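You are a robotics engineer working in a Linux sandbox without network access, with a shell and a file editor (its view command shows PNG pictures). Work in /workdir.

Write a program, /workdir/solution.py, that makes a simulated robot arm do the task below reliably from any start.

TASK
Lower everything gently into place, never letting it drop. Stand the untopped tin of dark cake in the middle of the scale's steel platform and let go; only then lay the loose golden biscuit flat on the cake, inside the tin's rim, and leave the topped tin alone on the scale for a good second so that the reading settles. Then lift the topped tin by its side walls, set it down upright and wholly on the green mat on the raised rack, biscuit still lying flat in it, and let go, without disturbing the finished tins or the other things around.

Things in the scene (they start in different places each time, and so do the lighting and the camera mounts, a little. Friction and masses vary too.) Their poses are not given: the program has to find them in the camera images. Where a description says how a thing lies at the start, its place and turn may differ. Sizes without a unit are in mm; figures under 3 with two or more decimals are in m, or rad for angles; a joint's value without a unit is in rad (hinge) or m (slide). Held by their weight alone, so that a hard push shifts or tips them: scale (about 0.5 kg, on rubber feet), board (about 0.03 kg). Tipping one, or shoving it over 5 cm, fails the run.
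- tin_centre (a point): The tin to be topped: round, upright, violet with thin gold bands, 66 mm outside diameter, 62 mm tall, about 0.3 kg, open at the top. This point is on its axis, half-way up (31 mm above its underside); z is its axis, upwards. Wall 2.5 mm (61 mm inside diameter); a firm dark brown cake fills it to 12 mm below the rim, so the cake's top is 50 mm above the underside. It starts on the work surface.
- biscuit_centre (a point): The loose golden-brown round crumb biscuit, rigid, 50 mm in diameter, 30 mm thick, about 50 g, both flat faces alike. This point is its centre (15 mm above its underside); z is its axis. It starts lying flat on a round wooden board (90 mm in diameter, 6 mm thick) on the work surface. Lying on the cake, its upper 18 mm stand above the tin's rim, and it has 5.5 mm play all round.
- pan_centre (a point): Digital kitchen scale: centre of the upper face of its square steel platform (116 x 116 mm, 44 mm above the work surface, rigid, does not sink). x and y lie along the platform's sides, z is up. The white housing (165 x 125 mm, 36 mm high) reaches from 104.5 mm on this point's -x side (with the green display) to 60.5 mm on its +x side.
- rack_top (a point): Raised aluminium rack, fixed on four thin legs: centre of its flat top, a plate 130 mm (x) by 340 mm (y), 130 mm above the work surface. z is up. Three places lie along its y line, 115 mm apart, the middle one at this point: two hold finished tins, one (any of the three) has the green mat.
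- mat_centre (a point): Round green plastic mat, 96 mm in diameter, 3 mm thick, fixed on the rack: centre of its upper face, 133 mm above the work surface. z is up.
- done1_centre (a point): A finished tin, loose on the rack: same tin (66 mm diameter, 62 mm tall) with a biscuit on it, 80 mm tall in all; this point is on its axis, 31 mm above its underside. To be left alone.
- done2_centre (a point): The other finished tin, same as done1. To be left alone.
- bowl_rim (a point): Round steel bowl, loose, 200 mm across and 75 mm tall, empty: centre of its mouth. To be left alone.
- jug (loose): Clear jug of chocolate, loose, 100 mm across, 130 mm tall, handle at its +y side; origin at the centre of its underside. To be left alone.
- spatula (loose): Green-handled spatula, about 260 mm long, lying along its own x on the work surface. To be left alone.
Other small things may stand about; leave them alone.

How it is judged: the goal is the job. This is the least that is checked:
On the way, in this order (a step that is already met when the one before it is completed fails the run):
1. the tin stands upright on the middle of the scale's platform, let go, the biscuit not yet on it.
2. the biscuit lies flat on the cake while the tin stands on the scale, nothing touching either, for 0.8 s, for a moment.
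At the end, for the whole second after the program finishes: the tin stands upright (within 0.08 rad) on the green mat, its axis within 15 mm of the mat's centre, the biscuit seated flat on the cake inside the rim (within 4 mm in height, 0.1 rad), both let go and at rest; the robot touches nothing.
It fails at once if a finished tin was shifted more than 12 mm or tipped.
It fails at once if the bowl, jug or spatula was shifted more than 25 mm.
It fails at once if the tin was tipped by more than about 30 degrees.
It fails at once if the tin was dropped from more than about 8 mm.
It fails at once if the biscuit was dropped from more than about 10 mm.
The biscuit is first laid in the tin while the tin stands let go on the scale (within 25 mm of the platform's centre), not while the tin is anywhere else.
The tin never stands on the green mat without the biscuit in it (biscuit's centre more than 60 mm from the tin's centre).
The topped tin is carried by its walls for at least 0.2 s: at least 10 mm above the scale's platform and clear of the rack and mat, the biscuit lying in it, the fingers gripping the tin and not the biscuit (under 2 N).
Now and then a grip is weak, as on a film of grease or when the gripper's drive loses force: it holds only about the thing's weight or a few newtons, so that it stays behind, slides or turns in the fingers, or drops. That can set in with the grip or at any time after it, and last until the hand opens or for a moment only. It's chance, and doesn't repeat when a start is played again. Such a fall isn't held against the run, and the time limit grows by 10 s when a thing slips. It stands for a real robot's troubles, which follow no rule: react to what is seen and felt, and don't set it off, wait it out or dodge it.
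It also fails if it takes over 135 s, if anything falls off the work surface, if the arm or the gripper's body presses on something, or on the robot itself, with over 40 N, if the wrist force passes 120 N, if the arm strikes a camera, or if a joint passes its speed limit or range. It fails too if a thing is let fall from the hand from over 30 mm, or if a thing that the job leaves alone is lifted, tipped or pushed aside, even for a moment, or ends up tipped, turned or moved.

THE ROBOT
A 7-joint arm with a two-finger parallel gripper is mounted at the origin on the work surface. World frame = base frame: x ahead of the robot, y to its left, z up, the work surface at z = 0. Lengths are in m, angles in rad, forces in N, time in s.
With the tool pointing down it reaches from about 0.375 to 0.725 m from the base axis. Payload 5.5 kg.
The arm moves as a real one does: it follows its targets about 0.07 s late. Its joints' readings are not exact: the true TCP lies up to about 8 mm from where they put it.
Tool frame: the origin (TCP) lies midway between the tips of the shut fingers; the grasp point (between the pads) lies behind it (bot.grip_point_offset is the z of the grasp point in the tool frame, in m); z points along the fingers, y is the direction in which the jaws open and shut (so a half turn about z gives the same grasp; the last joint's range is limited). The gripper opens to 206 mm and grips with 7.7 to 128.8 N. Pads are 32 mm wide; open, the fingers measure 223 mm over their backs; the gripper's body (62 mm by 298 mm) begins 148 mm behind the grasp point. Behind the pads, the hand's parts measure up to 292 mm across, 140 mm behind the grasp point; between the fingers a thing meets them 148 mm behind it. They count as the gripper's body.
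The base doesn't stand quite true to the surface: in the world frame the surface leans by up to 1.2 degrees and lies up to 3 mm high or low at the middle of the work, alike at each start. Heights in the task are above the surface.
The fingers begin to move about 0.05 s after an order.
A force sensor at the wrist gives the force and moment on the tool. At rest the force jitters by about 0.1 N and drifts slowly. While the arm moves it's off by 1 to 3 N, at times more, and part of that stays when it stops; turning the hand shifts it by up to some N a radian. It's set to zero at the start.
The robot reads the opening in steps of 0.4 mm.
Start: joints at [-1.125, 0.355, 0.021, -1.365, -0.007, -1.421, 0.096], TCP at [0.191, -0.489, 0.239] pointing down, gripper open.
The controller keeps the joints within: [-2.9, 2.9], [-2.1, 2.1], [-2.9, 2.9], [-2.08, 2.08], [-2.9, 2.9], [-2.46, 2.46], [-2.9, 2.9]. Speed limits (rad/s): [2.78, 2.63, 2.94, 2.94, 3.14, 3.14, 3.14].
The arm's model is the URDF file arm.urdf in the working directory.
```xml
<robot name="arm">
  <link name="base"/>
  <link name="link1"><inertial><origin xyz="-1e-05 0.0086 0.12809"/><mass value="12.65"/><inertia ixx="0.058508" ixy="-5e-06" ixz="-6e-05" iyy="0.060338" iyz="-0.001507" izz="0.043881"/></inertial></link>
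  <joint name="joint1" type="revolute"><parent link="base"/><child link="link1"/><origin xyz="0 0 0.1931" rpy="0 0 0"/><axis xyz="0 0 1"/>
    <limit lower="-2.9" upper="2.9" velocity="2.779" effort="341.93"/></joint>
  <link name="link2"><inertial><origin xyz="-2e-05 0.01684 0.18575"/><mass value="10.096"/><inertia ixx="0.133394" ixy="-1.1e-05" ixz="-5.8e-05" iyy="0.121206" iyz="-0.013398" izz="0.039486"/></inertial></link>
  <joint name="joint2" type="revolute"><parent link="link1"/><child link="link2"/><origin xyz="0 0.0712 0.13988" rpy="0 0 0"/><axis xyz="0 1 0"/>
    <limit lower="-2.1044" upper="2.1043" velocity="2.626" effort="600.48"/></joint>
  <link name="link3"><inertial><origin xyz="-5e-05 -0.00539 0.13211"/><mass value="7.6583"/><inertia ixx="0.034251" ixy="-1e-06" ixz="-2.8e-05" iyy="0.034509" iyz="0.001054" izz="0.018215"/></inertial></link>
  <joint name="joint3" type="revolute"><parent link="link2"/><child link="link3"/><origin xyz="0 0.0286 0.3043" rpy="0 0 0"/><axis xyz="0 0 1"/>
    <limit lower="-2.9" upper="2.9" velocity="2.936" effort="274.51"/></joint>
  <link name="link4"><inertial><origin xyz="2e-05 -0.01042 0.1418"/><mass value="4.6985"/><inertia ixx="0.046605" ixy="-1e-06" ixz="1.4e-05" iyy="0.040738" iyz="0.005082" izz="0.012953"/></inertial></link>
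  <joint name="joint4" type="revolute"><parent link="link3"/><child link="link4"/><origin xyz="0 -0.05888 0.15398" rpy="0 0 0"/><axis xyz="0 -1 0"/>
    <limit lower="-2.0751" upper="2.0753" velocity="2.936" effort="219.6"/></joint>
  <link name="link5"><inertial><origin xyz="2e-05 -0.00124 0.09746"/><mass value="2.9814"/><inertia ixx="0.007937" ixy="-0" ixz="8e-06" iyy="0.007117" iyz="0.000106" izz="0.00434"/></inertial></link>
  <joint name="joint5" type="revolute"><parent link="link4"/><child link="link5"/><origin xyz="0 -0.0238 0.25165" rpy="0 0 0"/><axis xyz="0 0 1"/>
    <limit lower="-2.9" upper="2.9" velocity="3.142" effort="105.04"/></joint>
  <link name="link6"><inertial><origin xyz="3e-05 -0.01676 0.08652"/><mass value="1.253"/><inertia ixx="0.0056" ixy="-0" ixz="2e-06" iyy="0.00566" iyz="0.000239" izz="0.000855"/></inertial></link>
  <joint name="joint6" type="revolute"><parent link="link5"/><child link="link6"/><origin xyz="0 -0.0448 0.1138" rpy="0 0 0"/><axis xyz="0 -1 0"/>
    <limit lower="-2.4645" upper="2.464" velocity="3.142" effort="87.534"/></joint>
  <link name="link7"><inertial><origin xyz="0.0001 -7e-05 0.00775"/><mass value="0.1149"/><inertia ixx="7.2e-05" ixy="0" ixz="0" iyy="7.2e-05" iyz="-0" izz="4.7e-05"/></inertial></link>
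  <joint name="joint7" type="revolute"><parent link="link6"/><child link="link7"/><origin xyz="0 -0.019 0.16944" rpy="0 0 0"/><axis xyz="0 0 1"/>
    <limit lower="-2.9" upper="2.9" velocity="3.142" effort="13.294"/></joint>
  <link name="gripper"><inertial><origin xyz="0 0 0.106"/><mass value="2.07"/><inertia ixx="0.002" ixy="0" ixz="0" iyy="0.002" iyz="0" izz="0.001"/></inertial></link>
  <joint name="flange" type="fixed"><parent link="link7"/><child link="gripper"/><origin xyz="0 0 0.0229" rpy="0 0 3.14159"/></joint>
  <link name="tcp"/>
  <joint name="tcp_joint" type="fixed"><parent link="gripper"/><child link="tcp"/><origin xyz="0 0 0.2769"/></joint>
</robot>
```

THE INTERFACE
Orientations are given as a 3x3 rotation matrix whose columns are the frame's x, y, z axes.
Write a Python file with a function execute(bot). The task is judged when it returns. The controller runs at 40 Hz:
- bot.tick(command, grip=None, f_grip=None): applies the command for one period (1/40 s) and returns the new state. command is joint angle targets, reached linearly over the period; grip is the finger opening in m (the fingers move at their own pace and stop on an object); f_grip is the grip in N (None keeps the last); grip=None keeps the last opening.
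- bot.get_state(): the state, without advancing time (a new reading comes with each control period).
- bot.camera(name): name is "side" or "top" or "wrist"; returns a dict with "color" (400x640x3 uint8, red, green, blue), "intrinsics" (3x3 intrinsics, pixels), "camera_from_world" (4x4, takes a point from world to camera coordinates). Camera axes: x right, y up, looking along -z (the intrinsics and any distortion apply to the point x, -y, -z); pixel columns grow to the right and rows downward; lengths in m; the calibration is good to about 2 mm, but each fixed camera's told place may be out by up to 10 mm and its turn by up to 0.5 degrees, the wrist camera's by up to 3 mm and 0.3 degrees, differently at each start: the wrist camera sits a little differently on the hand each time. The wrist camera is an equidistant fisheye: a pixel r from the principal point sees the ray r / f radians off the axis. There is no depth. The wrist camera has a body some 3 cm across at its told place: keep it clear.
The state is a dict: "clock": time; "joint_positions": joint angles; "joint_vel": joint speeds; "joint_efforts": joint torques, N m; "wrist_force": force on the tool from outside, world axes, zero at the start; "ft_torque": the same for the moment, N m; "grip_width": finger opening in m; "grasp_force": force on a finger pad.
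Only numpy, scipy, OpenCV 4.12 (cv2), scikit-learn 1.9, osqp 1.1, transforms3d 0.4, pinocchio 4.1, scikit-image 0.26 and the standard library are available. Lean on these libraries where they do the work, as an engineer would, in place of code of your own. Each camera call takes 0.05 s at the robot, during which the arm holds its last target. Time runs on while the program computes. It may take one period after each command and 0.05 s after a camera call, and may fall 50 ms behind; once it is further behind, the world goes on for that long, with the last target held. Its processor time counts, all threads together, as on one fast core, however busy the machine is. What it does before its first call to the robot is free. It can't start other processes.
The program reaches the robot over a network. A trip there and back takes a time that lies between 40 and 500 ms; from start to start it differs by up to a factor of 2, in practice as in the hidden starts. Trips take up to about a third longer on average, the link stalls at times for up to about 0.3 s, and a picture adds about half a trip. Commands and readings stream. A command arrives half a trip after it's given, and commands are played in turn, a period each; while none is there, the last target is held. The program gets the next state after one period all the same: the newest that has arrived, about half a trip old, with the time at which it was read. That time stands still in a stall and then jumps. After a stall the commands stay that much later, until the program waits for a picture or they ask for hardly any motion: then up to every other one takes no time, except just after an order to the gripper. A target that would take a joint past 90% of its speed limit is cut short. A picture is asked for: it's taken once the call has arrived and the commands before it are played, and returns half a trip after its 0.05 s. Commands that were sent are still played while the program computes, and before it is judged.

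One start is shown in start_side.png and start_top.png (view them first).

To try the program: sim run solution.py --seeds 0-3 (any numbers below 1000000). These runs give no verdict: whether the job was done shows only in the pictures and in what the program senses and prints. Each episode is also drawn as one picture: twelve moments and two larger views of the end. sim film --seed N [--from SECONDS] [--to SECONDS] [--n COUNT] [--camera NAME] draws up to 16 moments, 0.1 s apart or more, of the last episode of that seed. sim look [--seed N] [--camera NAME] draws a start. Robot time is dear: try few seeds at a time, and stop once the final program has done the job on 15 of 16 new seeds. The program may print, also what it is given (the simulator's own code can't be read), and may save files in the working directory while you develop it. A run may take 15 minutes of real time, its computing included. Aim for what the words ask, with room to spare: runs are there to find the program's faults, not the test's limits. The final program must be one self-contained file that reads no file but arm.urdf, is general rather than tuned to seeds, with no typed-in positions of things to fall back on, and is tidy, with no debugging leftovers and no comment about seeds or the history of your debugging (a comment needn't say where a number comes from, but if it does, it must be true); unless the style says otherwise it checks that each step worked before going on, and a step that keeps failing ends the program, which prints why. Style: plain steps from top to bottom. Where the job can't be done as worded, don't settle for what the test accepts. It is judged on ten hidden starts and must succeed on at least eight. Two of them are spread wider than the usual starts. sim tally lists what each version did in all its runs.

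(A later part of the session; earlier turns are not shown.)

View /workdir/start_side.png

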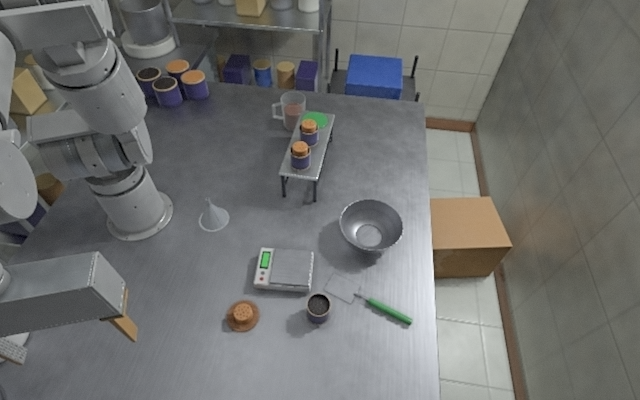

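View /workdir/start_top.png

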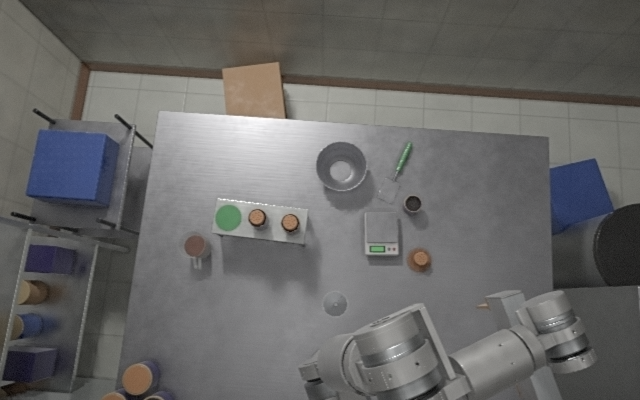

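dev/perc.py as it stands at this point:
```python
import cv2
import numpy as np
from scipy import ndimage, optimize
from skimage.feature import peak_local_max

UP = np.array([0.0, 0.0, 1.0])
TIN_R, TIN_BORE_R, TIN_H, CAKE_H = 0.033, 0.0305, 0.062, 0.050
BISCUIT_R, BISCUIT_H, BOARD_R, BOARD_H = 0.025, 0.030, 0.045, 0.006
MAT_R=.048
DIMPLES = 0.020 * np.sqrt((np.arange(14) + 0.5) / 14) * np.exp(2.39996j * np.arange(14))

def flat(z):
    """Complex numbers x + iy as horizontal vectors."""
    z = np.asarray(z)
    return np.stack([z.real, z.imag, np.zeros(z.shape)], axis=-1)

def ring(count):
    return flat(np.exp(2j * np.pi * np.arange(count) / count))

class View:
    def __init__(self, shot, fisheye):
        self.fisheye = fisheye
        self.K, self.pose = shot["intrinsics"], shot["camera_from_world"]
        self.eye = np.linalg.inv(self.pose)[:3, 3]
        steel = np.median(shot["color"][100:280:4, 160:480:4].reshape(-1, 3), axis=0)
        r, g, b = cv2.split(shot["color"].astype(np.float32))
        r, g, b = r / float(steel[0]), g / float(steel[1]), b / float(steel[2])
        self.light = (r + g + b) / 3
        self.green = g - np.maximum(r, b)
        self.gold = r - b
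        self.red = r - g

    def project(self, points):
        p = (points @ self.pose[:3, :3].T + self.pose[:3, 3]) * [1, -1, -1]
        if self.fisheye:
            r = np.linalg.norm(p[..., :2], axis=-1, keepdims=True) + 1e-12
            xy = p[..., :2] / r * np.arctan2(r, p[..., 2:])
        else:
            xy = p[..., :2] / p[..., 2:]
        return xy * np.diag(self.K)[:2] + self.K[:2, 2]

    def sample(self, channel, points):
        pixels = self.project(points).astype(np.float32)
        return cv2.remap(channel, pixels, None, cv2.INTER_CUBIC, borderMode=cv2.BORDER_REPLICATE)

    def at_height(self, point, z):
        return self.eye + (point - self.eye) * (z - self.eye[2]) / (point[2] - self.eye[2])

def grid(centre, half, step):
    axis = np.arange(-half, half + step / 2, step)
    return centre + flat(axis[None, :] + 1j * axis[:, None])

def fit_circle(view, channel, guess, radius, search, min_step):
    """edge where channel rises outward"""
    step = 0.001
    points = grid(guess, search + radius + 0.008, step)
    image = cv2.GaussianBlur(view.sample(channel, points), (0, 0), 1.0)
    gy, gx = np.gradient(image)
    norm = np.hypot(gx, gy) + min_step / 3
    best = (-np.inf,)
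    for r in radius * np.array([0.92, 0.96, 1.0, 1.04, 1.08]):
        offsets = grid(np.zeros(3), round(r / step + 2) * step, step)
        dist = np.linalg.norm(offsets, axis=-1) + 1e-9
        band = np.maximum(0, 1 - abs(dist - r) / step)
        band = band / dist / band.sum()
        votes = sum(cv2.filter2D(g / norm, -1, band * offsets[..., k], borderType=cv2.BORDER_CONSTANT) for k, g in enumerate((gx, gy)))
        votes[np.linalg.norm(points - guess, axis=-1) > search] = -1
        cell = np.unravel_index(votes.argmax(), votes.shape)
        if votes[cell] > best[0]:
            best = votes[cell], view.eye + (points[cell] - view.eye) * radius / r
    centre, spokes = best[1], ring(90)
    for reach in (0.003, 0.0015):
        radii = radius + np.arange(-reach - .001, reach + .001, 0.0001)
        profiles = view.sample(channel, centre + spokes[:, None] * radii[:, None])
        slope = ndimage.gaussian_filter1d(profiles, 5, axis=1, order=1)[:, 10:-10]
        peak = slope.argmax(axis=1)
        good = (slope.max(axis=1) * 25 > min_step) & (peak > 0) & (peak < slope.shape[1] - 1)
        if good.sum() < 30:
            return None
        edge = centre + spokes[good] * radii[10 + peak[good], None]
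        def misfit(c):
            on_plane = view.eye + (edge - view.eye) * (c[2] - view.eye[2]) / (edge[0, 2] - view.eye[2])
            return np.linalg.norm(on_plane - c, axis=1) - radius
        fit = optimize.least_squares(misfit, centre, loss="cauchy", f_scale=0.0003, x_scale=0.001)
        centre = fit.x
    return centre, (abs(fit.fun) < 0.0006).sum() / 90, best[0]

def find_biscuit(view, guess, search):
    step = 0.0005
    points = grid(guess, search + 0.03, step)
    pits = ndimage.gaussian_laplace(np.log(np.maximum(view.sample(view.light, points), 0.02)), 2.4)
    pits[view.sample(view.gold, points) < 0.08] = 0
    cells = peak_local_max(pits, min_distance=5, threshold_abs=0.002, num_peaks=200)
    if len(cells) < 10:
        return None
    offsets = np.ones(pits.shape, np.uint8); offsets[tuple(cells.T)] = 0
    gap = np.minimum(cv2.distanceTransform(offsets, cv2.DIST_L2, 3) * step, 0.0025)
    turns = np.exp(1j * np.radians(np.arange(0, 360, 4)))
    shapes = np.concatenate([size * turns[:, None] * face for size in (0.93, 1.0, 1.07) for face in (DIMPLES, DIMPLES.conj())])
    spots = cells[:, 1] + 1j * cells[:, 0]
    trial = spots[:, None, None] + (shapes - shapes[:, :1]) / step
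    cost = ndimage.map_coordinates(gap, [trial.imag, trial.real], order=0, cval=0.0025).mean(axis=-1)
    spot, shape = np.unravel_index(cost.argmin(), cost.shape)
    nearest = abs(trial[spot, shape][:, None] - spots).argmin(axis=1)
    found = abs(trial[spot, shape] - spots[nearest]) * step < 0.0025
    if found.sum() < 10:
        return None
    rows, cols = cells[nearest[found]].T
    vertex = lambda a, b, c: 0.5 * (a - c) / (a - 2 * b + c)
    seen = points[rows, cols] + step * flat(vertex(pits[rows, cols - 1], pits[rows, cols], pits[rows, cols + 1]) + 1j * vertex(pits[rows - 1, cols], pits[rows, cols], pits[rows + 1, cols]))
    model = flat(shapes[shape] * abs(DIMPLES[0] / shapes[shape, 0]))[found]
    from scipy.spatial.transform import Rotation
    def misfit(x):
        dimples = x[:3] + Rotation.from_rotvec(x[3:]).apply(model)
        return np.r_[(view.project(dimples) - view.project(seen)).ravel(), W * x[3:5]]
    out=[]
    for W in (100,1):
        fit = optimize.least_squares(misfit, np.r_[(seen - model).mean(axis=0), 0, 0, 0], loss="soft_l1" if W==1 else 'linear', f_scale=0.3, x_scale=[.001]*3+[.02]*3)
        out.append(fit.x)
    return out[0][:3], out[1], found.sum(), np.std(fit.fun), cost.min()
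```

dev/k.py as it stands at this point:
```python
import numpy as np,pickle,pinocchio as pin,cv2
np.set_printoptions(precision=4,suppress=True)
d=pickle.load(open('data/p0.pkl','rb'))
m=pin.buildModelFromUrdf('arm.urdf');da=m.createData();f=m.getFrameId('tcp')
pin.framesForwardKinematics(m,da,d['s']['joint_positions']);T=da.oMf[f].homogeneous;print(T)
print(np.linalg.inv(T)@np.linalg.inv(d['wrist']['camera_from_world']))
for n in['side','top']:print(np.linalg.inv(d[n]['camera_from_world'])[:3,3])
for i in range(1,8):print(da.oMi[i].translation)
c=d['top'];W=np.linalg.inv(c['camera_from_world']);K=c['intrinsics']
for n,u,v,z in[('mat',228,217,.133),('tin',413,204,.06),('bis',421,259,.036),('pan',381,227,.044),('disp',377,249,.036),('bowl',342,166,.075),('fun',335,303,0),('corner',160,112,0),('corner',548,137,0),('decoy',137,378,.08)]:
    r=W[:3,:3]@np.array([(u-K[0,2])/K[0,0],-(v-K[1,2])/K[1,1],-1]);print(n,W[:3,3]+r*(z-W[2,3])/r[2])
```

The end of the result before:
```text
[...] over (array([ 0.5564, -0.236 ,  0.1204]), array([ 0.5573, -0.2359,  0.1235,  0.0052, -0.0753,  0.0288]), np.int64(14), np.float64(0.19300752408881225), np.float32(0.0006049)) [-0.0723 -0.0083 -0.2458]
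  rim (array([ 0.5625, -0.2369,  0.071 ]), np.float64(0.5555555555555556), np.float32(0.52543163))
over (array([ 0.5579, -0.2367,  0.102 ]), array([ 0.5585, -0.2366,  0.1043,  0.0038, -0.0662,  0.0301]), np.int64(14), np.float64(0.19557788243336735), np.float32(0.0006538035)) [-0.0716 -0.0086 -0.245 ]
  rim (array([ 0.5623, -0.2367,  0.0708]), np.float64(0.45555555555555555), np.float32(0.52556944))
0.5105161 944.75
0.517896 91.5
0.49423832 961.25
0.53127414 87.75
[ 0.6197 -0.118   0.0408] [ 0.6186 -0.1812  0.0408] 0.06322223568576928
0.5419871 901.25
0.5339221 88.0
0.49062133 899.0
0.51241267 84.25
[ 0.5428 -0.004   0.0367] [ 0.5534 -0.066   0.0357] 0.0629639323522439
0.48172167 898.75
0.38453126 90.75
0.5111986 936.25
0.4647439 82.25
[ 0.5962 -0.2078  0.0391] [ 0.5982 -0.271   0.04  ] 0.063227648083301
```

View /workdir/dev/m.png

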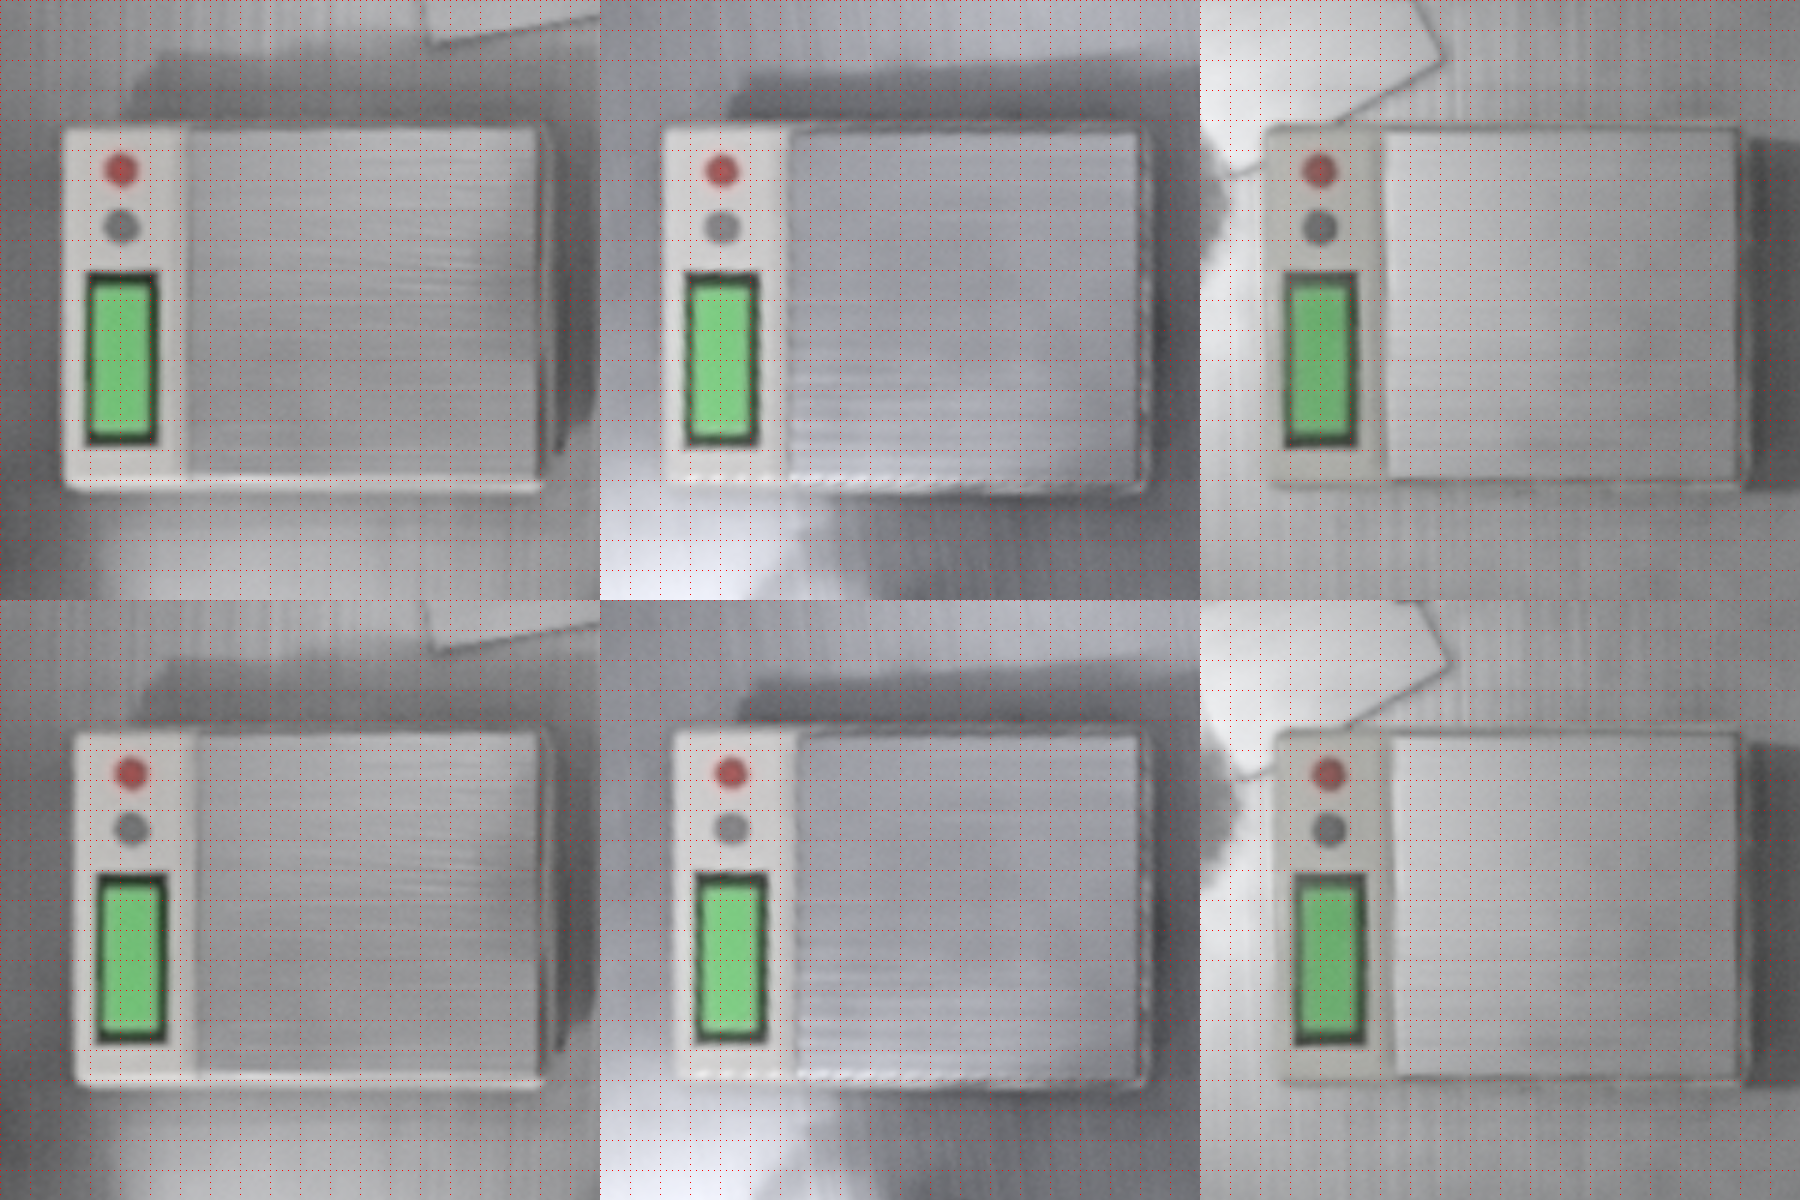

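```bash
cd /workdir; cat > solution.py <<'E'
"""Weigh a tin of cake, top it with a biscuit and put it on the rack's green mat.

The fixed cameras give rough places. The wrist camera then measures each thing from two sides,
and watches it in the hand. Things are set down by feel. Lengths are in m, angles in rad.
"""
from dataclasses import dataclass
from typing import Callable

import cv2
import numpy as np
import pinocchio as pin
from scipy import ndimage, optimize
from skimage.feature import peak_local_max

# The things.
TIN_R, BORE_R, TIN_H, CAKE_H = 0.033, 0.0305, 0.062, 0.050
BISCUIT_R, BISCUIT_H, BOARD_H = 0.025, 0.030, 0.006
TOPPED_H = CAKE_H + BISCUIT_H
MAT_R, MAT_Z, RACK_PITCH = 0.048, 0.133, 0.115
BOWL_R, BOWL_H = 0.100, 0.075
# Measured in wrist pictures: the spiral of dimples on the biscuit (as x + iy), and the places
# of the red button and the platform's centre, from the middle of the scale's display.
DIMPLES = 0.020 * np.sqrt((np.arange(14) + 0.5) / 14) * np.exp(2.4j * np.arange(14))
DISPLAY_Z, DISPLAY_TO_BUTTON, DISPLAY_TO_PAN = 0.037, 0.063, np.array([0.083, -0.018, 0.007])

# The robot.
PERIOD = 1 / 40
JOINT_RANGE = np.array([2.9, 2.1, 2.9, 2.08, 2.9, 2.46, 2.9]) - 0.02
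SPEED, ACCELERATION, TURN_SPEED, TURN_ACCELERATION = 0.35, 0.6, 1.6, 3.5
CREEP_SPEED = 0.003
BUMP_FORCE = 12.0
FINGER_PLAY = 0.013

ATTEMPTS = 4
UP = np.array([0.0, 0.0, 1.0])


class Failure(Exception):
    """The job cannot go on."""


class Mishap(Exception):
    """This attempt at a step went wrong."""


# ---------------------------------------------------------------------------------- geometry

def flat(z):
    """Complex numbers x + iy as horizontal vectors."""
    z = np.asarray(z)
    return np.stack([z.real, z.imag, np.zeros(z.shape)], axis=-1)


def heading(angle):
    return flat(np.exp(1j * np.asarray(angle)))


def bearing(vector):
    return np.arctan2(vector[1], vector[0])


def at_z(point, z):
    return np.array([point[0], point[1], z])


def apart(a, b):
    """Horizontal distance."""
    return np.linalg.norm((a - b)[..., :2], axis=-1)


def grid(centre, half, step):
    """A square of points on a horizontal plane; x runs along the columns."""
    axis = step * np.arange(-round(half / step), round(half / step) + 1)
    return centre + flat(axis[None, :] + 1j * axis[:, None])


def disc(centre, radius):
    points = grid(centre, radius, 0.005)
    return points[apart(points, centre) <= radius + 0.002]


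def slab(centre, yaw, x_from, x_to, width):
    x, y = np.meshgrid(np.linspace(x_from, x_to, 25), np.linspace(-width / 2, width / 2, 25))
    return centre + flat((x + 1j * y).ravel() * np.exp(1j * yaw))


def annulus(inner, outer, step):
    distance = apart(grid(np.zeros(3), outer, step), np.zeros(3))
    return ((distance >= inner) & (distance <= outer)).astype(np.uint8)


# ------------------------------------------------------------------------------------ vision

class View:
    """One picture, as colour channels relative to the grey of the steel work surface."""

    def __init__(self, shot, fisheye):
        self.fisheye = fisheye
        self.intrinsics, self.pose = shot["intrinsics"], shot["camera_from_world"]
        self.eye = np.linalg.inv(self.pose)[:3, 3]
        steel = np.median(shot["color"][100:280:4, 160:480:4], axis=(0, 1))
        r, g, b = cv2.split((shot["color"] / steel).astype(np.float32))
        self.light = (r + g + b) / 3
        self.green = g - np.maximum(r, b)
        self.gold = r - b
        self.red = r - 2 * g + b

    def project(self, points):
        p = (points @ self.pose[:3, :3].T + self.pose[:3, 3]) * [1, -1, -1]
        if self.fisheye:
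            r = np.linalg.norm(p[..., :2], axis=-1, keepdims=True) + 1e-12
            xy = p[..., :2] / r * np.arctan2(r, p[..., 2:])
        else:
            xy = p[..., :2] / p[..., 2:]
        return xy * np.diag(self.intrinsics)[:2] + self.intrinsics[:2, 2]

    def sample(self, channel, points):
        """The channel's values where a 2-D array of world points appears."""
        pixels = self.project(points).astype(np.float32)
        return cv2.remap(channel, pixels, None, cv2.INTER_CUBIC, borderMode=cv2.BORDER_REPLICATE)

    def along_ray(self, points, z):
        """Slide points along their lines of sight to the height z."""
        rays = points - self.eye
        return self.eye + rays * (z - self.eye[2]) / rays[..., 2:]


def find_circle(view, channel, guess, search, radius, contrast, roughness):
    """Centre of a horizontal circle across which the channel rises outwards, or None."""
    step = 0.001
    points = grid(guess, search + radius + 0.008, step)
    dy, dx = np.gradient(cv2.GaussianBlur(view.sample(channel, points), (0, 0), 1.0))
    strength = np.hypot(dx, dy) + contrast / 3
    best_vote, centre = -np.inf, guess
    for seen_radius in radius * np.linspace(0.92, 1.08, 5):
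        offsets = grid(np.zeros(3), seen_radius + 2 * step, step)
        distance = apart(offsets, np.zeros(3)) + 1e-9
        band = np.maximum(0, 1 - abs(distance - seen_radius) / step)
        kernel = offsets * (band / band.sum() / distance)[..., None]
        votes = (cv2.filter2D(dx / strength, -1, kernel[..., 0])
                 + cv2.filter2D(dy / strength, -1, kernel[..., 1]))
        votes[apart(points, guess) > search] = -1
        if votes.max() > best_vote:
            best_vote = votes.max()
            seen = points.reshape(-1, 3)[votes.argmax()]
            centre = view.eye + (seen - view.eye) * radius / seen_radius

    spokes = heading(np.radians(np.arange(0, 360, 4)))
    for reach in (0.004, 0.003):
        radii = radius + np.arange(-reach, reach, 0.0001)
        profiles = view.sample(channel, centre + spokes[:, None] * radii[:, None])
        slopes = ndimage.gaussian_filter1d(profiles, 5, axis=1, order=1)
        sharp = slopes.max(axis=1) > contrast / 25
        if sharp.mean() < 0.5:
            return None
        edge = (centre + spokes * radii[slopes.argmax(axis=1), None])[sharp]
        fit = optimize.least_squares(lambda c: apart(view.along_ray(edge, c[2]), c) - radius,
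                                     centre, loss="cauchy", f_scale=roughness / 2, x_scale=0.001)
        centre = fit.x
    return centre if np.sum(abs(fit.fun) < roughness) >= len(spokes) / 2 else None


def find_rim(view, guess, search):
    """Centre of the tin's rim: where the dark inside meets the bright lip."""
    return find_circle(view, view.light, guess, search, BORE_R, 0.10, 0.0006)


def find_mat(view, guess, search):
    return find_circle(view, -view.green, guess, search, MAT_R, 0.03, 0.0015)


def find_biscuit(view, guess, search):
    """Centre of the biscuit's upper face, from its pattern of dimples, or None."""
    step, slack = 0.0005, 5
    points = grid(guess, search + BISCUIT_R, step)
    pits = ndimage.gaussian_laplace(np.log(np.maximum(view.sample(view.light, points), 0.02)), 2.4)
    golden = (view.sample(view.gold, points) > 0.06).astype(int)
    cells = peak_local_max(pits, slack, threshold_abs=0.0015, labels=golden, num_peaks=150)
    if len(cells) < 10:
        return None
    elsewhere = np.ones(pits.shape, np.uint8)
    elsewhere[tuple(cells.T)] = 0
    gap = np.minimum(cv2.distanceTransform(elsewhere, cv2.DIST_L2, 3), slack)

    # Try the pattern's first dimple on every pit, in every turn, either face up, at three sizes.
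    turns = np.exp(1j * np.radians(np.arange(0, 360, 4)))[:, None]
    patterns = np.concatenate([turns * DIMPLES, turns * DIMPLES.conj()])
    sizes = np.array([0.93, 1.0, 1.07])[:, None, None]
    spots = cells[:, 1] + 1j * cells[:, 0]
    trials = spots[:, None, None, None] + sizes * (patterns - patterns[:, :1]) / step
    misses = ndimage.map_coordinates(gap, [trials.imag, trials.real], order=0, cval=slack).mean(-1)
    best = np.unravel_index(misses.argmin(), misses.shape)
    if misses[best] > 0.45 * slack:
        return None
    distances = abs(trials[best][:, None] - spots)
    matched = distances.min(axis=1) < slack
    rows, cols = cells[distances.argmin(axis=1)[matched]].T

    def vertex(d_row, d_col):
        before, after = pits[rows - d_row, cols - d_col], pits[rows + d_row, cols + d_col]
        bend = np.minimum(before - 2 * pits[rows, cols] + after, -1e-9)
        return np.clip((before - after) / (2 * bend), -1, 1)

    seen = points[rows, cols] + step * flat(vertex(0, 1) + 1j * vertex(1, 0))
    pattern = patterns[best[2]][matched]
    fit = optimize.least_squares(
        lambda x: (view.along_ray(seen, x[2]) - x[:3] - flat(pattern * np.exp(1j * x[3]))).ravel()
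        / (view.eye[2] - x[2]),
        np.append((seen - flat(pattern)).mean(axis=0), 0.0),
        loss="soft_l1", f_scale=0.001, x_scale=[0.001, 0.001, 0.001, 0.05])
    return fit.x[:3]


def find_panel(view, guess, search):
    """Centres of the scale's green display and of its red button, or None."""
    step = 0.001

    def spot(channel, centre, half):
        points = grid(centre, half, step)
        values = view.sample(channel, points)
        near = np.where(apart(points, centre) < 0.7 * half, values, 0)
        labels, _ = ndimage.label(values > near.max() / 2)
        return points[labels == labels.flat[near.argmax()]], near.max()

    display, greenness = spot(view.green, guess, search + 0.03)
    if greenness < 0.06 or not 0.0005 < len(display) * step ** 2 < 0.0015:
        return None
    middle = display.mean(axis=0)
    along = np.linalg.svd(display - middle, full_matrices=False)[2][0] * DISPLAY_TO_BUTTON
    button, redness = max((spot(view.red, middle + side * along, 0.016) for side in (1, -1)),
                          key=lambda found: found[1])
    return np.array([middle, button.mean(axis=0)]) if redness > 0.06 else None


def triangulate(views, sightings):
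    """Where the lines of sight to a point meet, or None if they pass each other by."""
    rays = [(point - view.eye) / np.linalg.norm(point - view.eye)
            for view, point in zip(views, sightings)]
    across = [np.eye(3) - np.outer(ray, ray) for ray in rays]
    lhs = np.vstack(across)
    rhs = np.concatenate([a @ view.eye for a, view in zip(across, views)])
    point = np.linalg.lstsq(lhs, rhs, rcond=None)[0]
    return point if np.linalg.norm(lhs @ point - rhs) < 0.003 else None


class Survey:
    """Rough places, from the two fixed cameras, of things within the arm's reach."""

    STEP = 0.003

    def __init__(self, arm):
        self.views = [arm.look("top"), arm.look("side")]
        points = grid(np.zeros(3), 0.9, self.STEP)
        self.points = points[points[:, 0, 1] ** 2 < 0.7 ** 2][:, points[0, :, 0] > 0.1]
        self.reach = apart(self.points, np.zeros(3))

    def mean(self, image, inner, outer):
        kernel = annulus(inner, outer, self.STEP)
        return cv2.filter2D(image, -1, kernel / kernel.sum())

    def candidates(self, score, z, farthest=0.78):
        """The best peaks of score(view, points) on a plane, counting both cameras' evidence."""
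        top, side = (np.maximum(score(view, self.points + z * UP), 0) for view in self.views)
        slop = annulus(0, 0.03, self.STEP)
        total = np.maximum(top + 0.5 * cv2.dilate(side, slop), 0.6 * side)
        total[(self.reach < 0.3) | (self.reach > farthest)] = 0
        cells = peak_local_max(total, round(0.05 / self.STEP), num_peaks=6, exclude_border=False)
        return [self.points[row, col] + z * UP for row, col in cells]

    def blob(self, image, radius):
        return self.mean(image, 0, 0.85 * radius) - self.mean(image, 1.3 * radius, 1.7 * radius)

    def mats(self):
        return self.candidates(
            lambda view, points: self.blob(np.clip(view.sample(view.green, points), 0, 0.1), MAT_R),
            MAT_Z)

    def displays(self):
        def lone_green_spot(view, points):
            green = self.mean(np.clip(view.sample(view.green, points), 0, 0.3), 0, 0.007)
            return green - cv2.dilate(green, annulus(0.042, 0.052, self.STEP))
        return self.candidates(lone_green_spot, DISPLAY_Z)

    def tins(self):
        return self.candidates(
            lambda view, points: self.blob(-np.log(view.sample(view.light, points) + 0.3), BORE_R),
            TIN_H)

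    def biscuits(self, z=BOARD_H + BISCUIT_H):
        return self.candidates(
            lambda view, points: self.mean(view.sample(view.gold, points), 0, BISCUIT_R), z)

    def bowl(self):
        def round_edge(view, points):
            light = cv2.GaussianBlur(view.sample(view.light, points), (0, 0), 1.0)
            dy, dx = np.gradient(light)
            doubled = (dx + 1j * dy) ** 2 / (dx ** 2 + dy ** 2 + 0.01 ** 2)
            rim = annulus(BOWL_R - 0.006, BOWL_R + 0.003, self.STEP)
            offsets = grid(np.zeros(3), BOWL_R + 0.003, self.STEP)
            kernel = rim / rim.sum() * np.exp(2j * np.arctan2(offsets[..., 1], offsets[..., 0]))
            return (cv2.filter2D(doubled.real, -1, kernel.real)
                    + cv2.filter2D(doubled.imag, -1, kernel.imag))
        return self.candidates(round_edge, BOWL_H, farthest=1.0)[0]

    def green_things(self):
        """Points on whatever is green, taken as lying low: the spatula's handle among them."""
        top, points = self.views[0], self.points + 0.025 * UP
        return points[top.sample(top.green, points) > 0.08]

    def finished_tins(self, mat):
        """Offsets from the mat to the two finished tins' tops, which stand in line with it."""
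        lines = heading(np.radians(np.arange(360)))[:, None] * RACK_PITCH
        layouts = np.concatenate([lines * np.array(places)[:, None] for places in ((1, 2), (-1, 1))])
        layouts += TOPPED_H * UP
        gold = sum(weight * view.sample(cv2.GaussianBlur(view.gold, (0, 0), 4), mat + layouts)
                   for view, weight in zip(self.views, (1.0, 0.5)))
        return layouts[gold.min(axis=1).argmax()]


# ------------------------------------------------------------------------------------ motion

class Clutter(dict):
    """The things the hand must miss, by name, each as points on its upper side."""

    @staticmethod
    def hand(opening):
        """Boxes around the hand: height above the fingertips, half-sizes in tool x and y."""
        half = opening / 2
        return [(0.0, 0.016, half + 0.013), (0.02, 0.020, half + 0.020), (0.05, 0.025, half + 0.030),
                (0.09, 0.031, half + 0.045), (0.145, 0.031, 0.150)]

    def roomiest_yaw(self, tip, opening, liked):
        """The turn of the hand that leaves it most room at tip; near the liked one if that will do."""
        def cost(yaw):
            total = (0.003 * (yaw - liked)) ** 2
            for points in self.values():
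                local = (points - tip) @ pin.rpy.rpyToMatrix(0, 0, yaw)
                local[:, :2] = abs(local[:, :2])
                room = min(np.linalg.norm(np.maximum(local * [1, 1, -1] - [x, y, -height], 0), axis=1)
                           .min(initial=1.0) for height, x, y in self.hand(opening))
                total += max(0.035 - room, 0) ** 2
            return total
        return min(bearing(tip) + np.radians(np.arange(-110, 111, 10)), key=cost)

    def safe_height(self, start, end, opening, hang):
        """Fingertip height at which the hand, and a load hanging below it, clears the way."""
        points = np.concatenate(list(self.values()))
        way = (end - start)[:2]
        along = np.clip((points - start)[:, :2] @ way / (way @ way + 1e-12), 0, 1)
        distance = apart(points, start + along[:, None] * (end - start))
        parts = [(height, np.hypot(x, y)) for height, x, y in self.hand(opening)] + [(-hang, TIN_R)]
        return 0.02 + max(points[distance < radius + 0.015, 2].max(initial=0.02) - height
                          for height, radius in parts)


class Arm:
    """Moves the hand, always pointing down, to a fingertip place and a yaw."""

    def __init__(self, bot):
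        self.model = pin.buildModelFromUrdf("arm.urdf")
        self.data, self.frame = self.model.createData(), self.model.getFrameId("tcp")
        self.clutter = Clutter()
        self.bot, self.state = bot, bot.get_state()
        self.joints = np.array(self.state["joint_positions"])
        pose = self.pose(self.joints)
        self.tip, self.yaw = pose.translation.copy(), bearing(pose.rotation[:, 0])
        self.home = self.tip, self.yaw
        self.opening, self.squeeze = self.state["grip_width"], 15.0
        self.held_width = None

    def pose(self, joints):
        pin.framesForwardKinematics(self.model, self.data, joints)
        return self.data.oMf[self.frame].copy()

    @staticmethod
    def within_reach(tip):
        """The point drawn in or out, at its own height, until the elbow can bend to it."""
        wrist_over_shoulder = tip[2] + 0.136
        near, far = np.sqrt(np.maximum(np.square([0.44, 0.817]) - wrist_over_shoulder ** 2, 0.33 ** 2))
        radius = np.hypot(tip[0], tip[1])
        return at_z(tip * np.clip(radius, near, far) / radius, tip[2])

    def send(self, tip, yaw):
        """Command one period's motion. The third joint stays where it started."""
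        goal, turn = self.within_reach(tip), pin.rpy.rpyToMatrix(np.pi, 0, yaw)
        joints, free = self.joints.copy(), [0, 1, 3, 4, 5, 6]
        for _ in range(20):
            pose = self.pose(joints)
            error = np.append(goal - pose.translation, pin.log3(turn @ pose.rotation.T))
            if abs(error).max() < 1e-6:
                break
            jacobian = pin.computeFrameJacobian(self.model, self.data, joints, self.frame,
                                                pin.LOCAL_WORLD_ALIGNED)
            joints[free] += np.linalg.solve(jacobian[:, free], error)
            joints = np.clip(joints, -JOINT_RANGE, JOINT_RANGE)
        else:
            raise Failure(f"the hand cannot reach {np.round(tip, 3)}")
        self.joints, self.tip, self.yaw = joints, tip, yaw
        self.state = self.bot.tick(joints, grip=self.opening, f_grip=self.squeeze)
        if self.held_width and self.state["grip_width"] < self.held_width - 0.004:
            self.held_width = None
            raise Mishap("it slipped out of the fingers")

    def wait(self, seconds):
        for _ in range(round(seconds / PERIOD)):
            self.send(self.tip, self.yaw)

    def wait_for(self, condition, seconds):
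        for _ in range(round(seconds / PERIOD)):
            if condition():
                return True
            self.send(self.tip, self.yaw)
        return False

    def measured_tip(self):
        return self.pose(self.state["joint_positions"]).translation

    def settle(self, tolerance=0.001):
        goal = self.within_reach(self.tip)
        self.wait_for(lambda: np.linalg.norm(self.measured_tip() - goal) < tolerance, 1.5)

    def glide(self, tip, yaw=None, pace=1.0):
        """A straight, minimum-jerk move that stops if the hand bumps into something."""
        start, start_yaw, force = self.tip, self.yaw, self.state["wrist_force"]
        tip, turn = self.within_reach(tip), 0.0 if yaw is None else yaw - start_yaw
        length = np.linalg.norm(tip - start)
        seconds = max(1.875 * length / SPEED, np.sqrt(5.8 * length / ACCELERATION),
                      1.875 * abs(turn) / TURN_SPEED, np.sqrt(5.8 * abs(turn) / TURN_ACCELERATION))
        for t in np.linspace(0, 1, int(seconds / pace / PERIOD) + 2)[1:]:
            s = t ** 3 * (10 - 15 * t + 6 * t ** 2)
            self.send(start + s * (tip - start), start_yaw + s * turn)
            if np.linalg.norm(self.state["wrist_force"] - force) > BUMP_FORCE:
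                self.tip = self.measured_tip()
                self.wait(0.7)
                if np.linalg.norm(self.state["wrist_force"] - force) > BUMP_FORCE / 4:
                    raise Mishap("the hand bumped into something")
                return self.glide(tip, start_yaw + turn, 0.8 * pace)

    def travel(self, tip, yaw, hang=0.0):
        """Rise as far as the clutter demands and cross over to above tip."""
        z = max(tip[2], self.clutter.safe_height(self.tip, tip, self.opening, hang))
        if self.tip[2] < z:
            self.glide(at_z(self.tip, z))
        self.glide(at_z(tip, z), yaw)

    def lower(self, tip):
        """Sink, ever slower and without turning back, until the load touches down near tip.

        Returns how far above tip it touched, or None if it felt nothing.
        """
        start, speed, forces = self.tip, 0.0, [self.state["wrist_force"][2]] * 12
        while self.tip[2] > tip[2] - 0.010:
            above = max(self.tip[2] - tip[2] - 0.004, 0)
            speed = min(speed + 0.15 * PERIOD, 0.08, CREEP_SPEED + 2.0 * above)
            z = self.tip[2] - speed * PERIOD
            sideways = min((start[2] - z) / 0.008, 1)
            self.send(at_z(start + sideways * (tip - start), z), self.yaw)
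            forces.append(self.state["wrist_force"][2])
            before = np.median(forces[-12:-4])
            if forces[-1] - before > (1.5 if speed < 0.015 else 4.0) or forces[-1] - forces[0] > 6:
                touched = self.measured_tip()[2]
                self.wait(0.1)
                if self.state["wrist_force"][2] - before > 1.5 or forces[-1] - forces[0] > 6:
                    if touched > self.tip[2] + 0.004:
                        self.tip = at_z(self.tip, touched)
                    return touched - tip[2]
                speed = 0.0
        return None

    def move_fingers(self, opening, speed):
        steps = int(abs(opening - self.opening) / speed / PERIOD) + 2
        for self.opening in np.linspace(self.opening, opening, steps)[1:]:
            self.send(self.tip, self.yaw)

    def grip(self, width, force):
        """Close on a thing of this width, but never so far as to catch a narrower one."""
        self.squeeze = force
        self.move_fingers(width - 0.009, 0.05)
        firm = self.wait_for(lambda: self.state["grasp_force"] > 0.8 * force, 1.5)
        if not firm or abs(self.state["grip_width"] - width) > 0.004:
            raise Mishap("the fingers got no firm grip")
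        self.held_width = self.state["grip_width"]

    def release(self, opening):
        self.held_width, self.opening = None, opening
        if not self.wait_for(lambda: self.state["grip_width"] > opening - 0.004, 3.0):
            raise Failure("the fingers do not open")

    def look(self, camera="wrist"):
        if camera == "wrist":
            self.wait(0.25)
        return View(self.bot.camera(camera), fisheye=camera == "wrist")


# ------------------------------------------------------------------------------------ skills

@dataclass
class Kind:
    """How a thing is seen and held. Its place is that of its top, which find() sees."""
    find: Callable
    width: float
    height: float
    grip_depth: float
    grip_force: float

    @property
    def opening(self):
        return self.width + 2 * FINGER_PLAY


TIN = Kind(find_rim, 2 * TIN_R, TIN_H, 0.042, 16.0)
BISCUIT = Kind(find_biscuit, 2 * BISCUIT_R, BISCUIT_H, 0.0125, 10.0)
TOPPED_TIN = Kind(find_biscuit, 2 * TIN_R, TOPPED_H, 0.060, 18.0)


def measure(arm, find, guess, yaw, search=0.06):
    """Look from straight above and then from 0.1 m aside.

    Returns what find() sees, triangulated (None if it is not there), and the first view.
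    """
    arm.opening = TIN.opening
    arm.travel(at_z(guess - 0.1 * heading(yaw), max(guess[2] + 0.05, 0.12)), yaw)
    above = arm.look()
    first = find(above, guess, search)
    if first is None:
        return None, above
    middle = np.atleast_2d(first).mean(axis=0)
    arm.travel(at_z(middle, max(middle[2] + 0.05, 0.09)), yaw)
    aside = arm.look()
    second = find(aside, np.atleast_2d(first)[0], 0.015)
    if second is None:
        return None, above
    points = [triangulate((above, aside), pair) for pair in zip(*np.atleast_2d(first, second))]
    return (None if any(p is None for p in points) else np.squeeze(points)), above


def search(arm, name, find, guesses, yaw_for=bearing):
    """Measure at each guess in turn, from another side if need be, until the thing is found."""
    for guess in guesses:
        yaw = yaw_for(guess)
        for turn in (0.0, np.copysign(1.0, bearing(guess) - yaw)):
            found, above = measure(arm, find, guess, yaw + turn)
            if found is not None:
                return found, above
            if turn == 0 and find(above, guess, 0.06) is None and guess is not guesses[0]:
                break
    raise Failure(f"the {name} cannot be found")


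def in_hand(arm, kind, expected):
    """Where the held thing's top is from the fingertips, or None if it cannot be seen."""
    arm.settle()
    view = arm.look()
    for drop in (0.0, 0.025):
        seen = kind.find(view, arm.tip + expected - drop * UP, 0.012)
        if seen is not None:
            return seen - arm.within_reach(arm.tip)
    return None
E
cat > dev/t3.py <<'E'
import sys;sys.path.insert(0,'.')
from solution import *
import pickle,time,glob
np.set_printoptions(precision=3,suppress=True)
d=pickle.load(open('data/p0.pkl','rb'))
class A:
    def __init__(s,c):s.c=c
    def look(s,n):return View(s.c[n],False)
sets=[d]+[{x[1]:x[2] for x in pickle.load(open(f,'rb'))[:2]} for f in sorted(glob.glob('data/s_*'))[1:]]
for i in range(15,27):
    im=cv2.imread(f'pics/look_{i}.png')[...,::-1].copy()
    sets.append({'top':dict(d['top'],color=im),'side':dict(d['side'],color=im*0+100)})
out=[]
for c in sets:
    t=time.time();S=Survey(A(c));v=S.views[0];im=c['top']['color'][...,::-1].copy()
    m=S.mats()[0];R=dict(m=m,d=S.displays()[0],t=S.tins()[0],B=S.bowl());f=m+S.finished_tins(m);R['f']=f[0];R['g']=f[1]
    for i,b in enumerate(S.biscuits()[:4]):R['b%d'%i]=b
    print(time.time()-t)
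    for k,p in R.items():
        u=v.project(p).astype(int);cv2.circle(im,u,2,(0,0,255),-1);cv2.putText(im,k,u+[8,-6],0,.4,(255,0,0))
    out.append(im[100:330,140:520])
cv2.imwrite('dev/m.png',cv2.resize(np.vstack([np.hstack(out[i:i+3]) for i in range(0,15,3)]),None,fx=1.5,fy=1.5))
E
python dev/t3.py
```

View /workdir/dev/m.png

```text
0.20394492149353027
0.1903078556060791
0.17975330352783203
0.17475557327270508
0.17173147201538086
0.18012070655822754
0.17672204971313477
0.17962932586669922
0.18196344375610352
0.17563366889953613
0.17862200736999512
0.16994738578796387
0.17182111740112305
0.17336201667785645
0.17099237442016602
```

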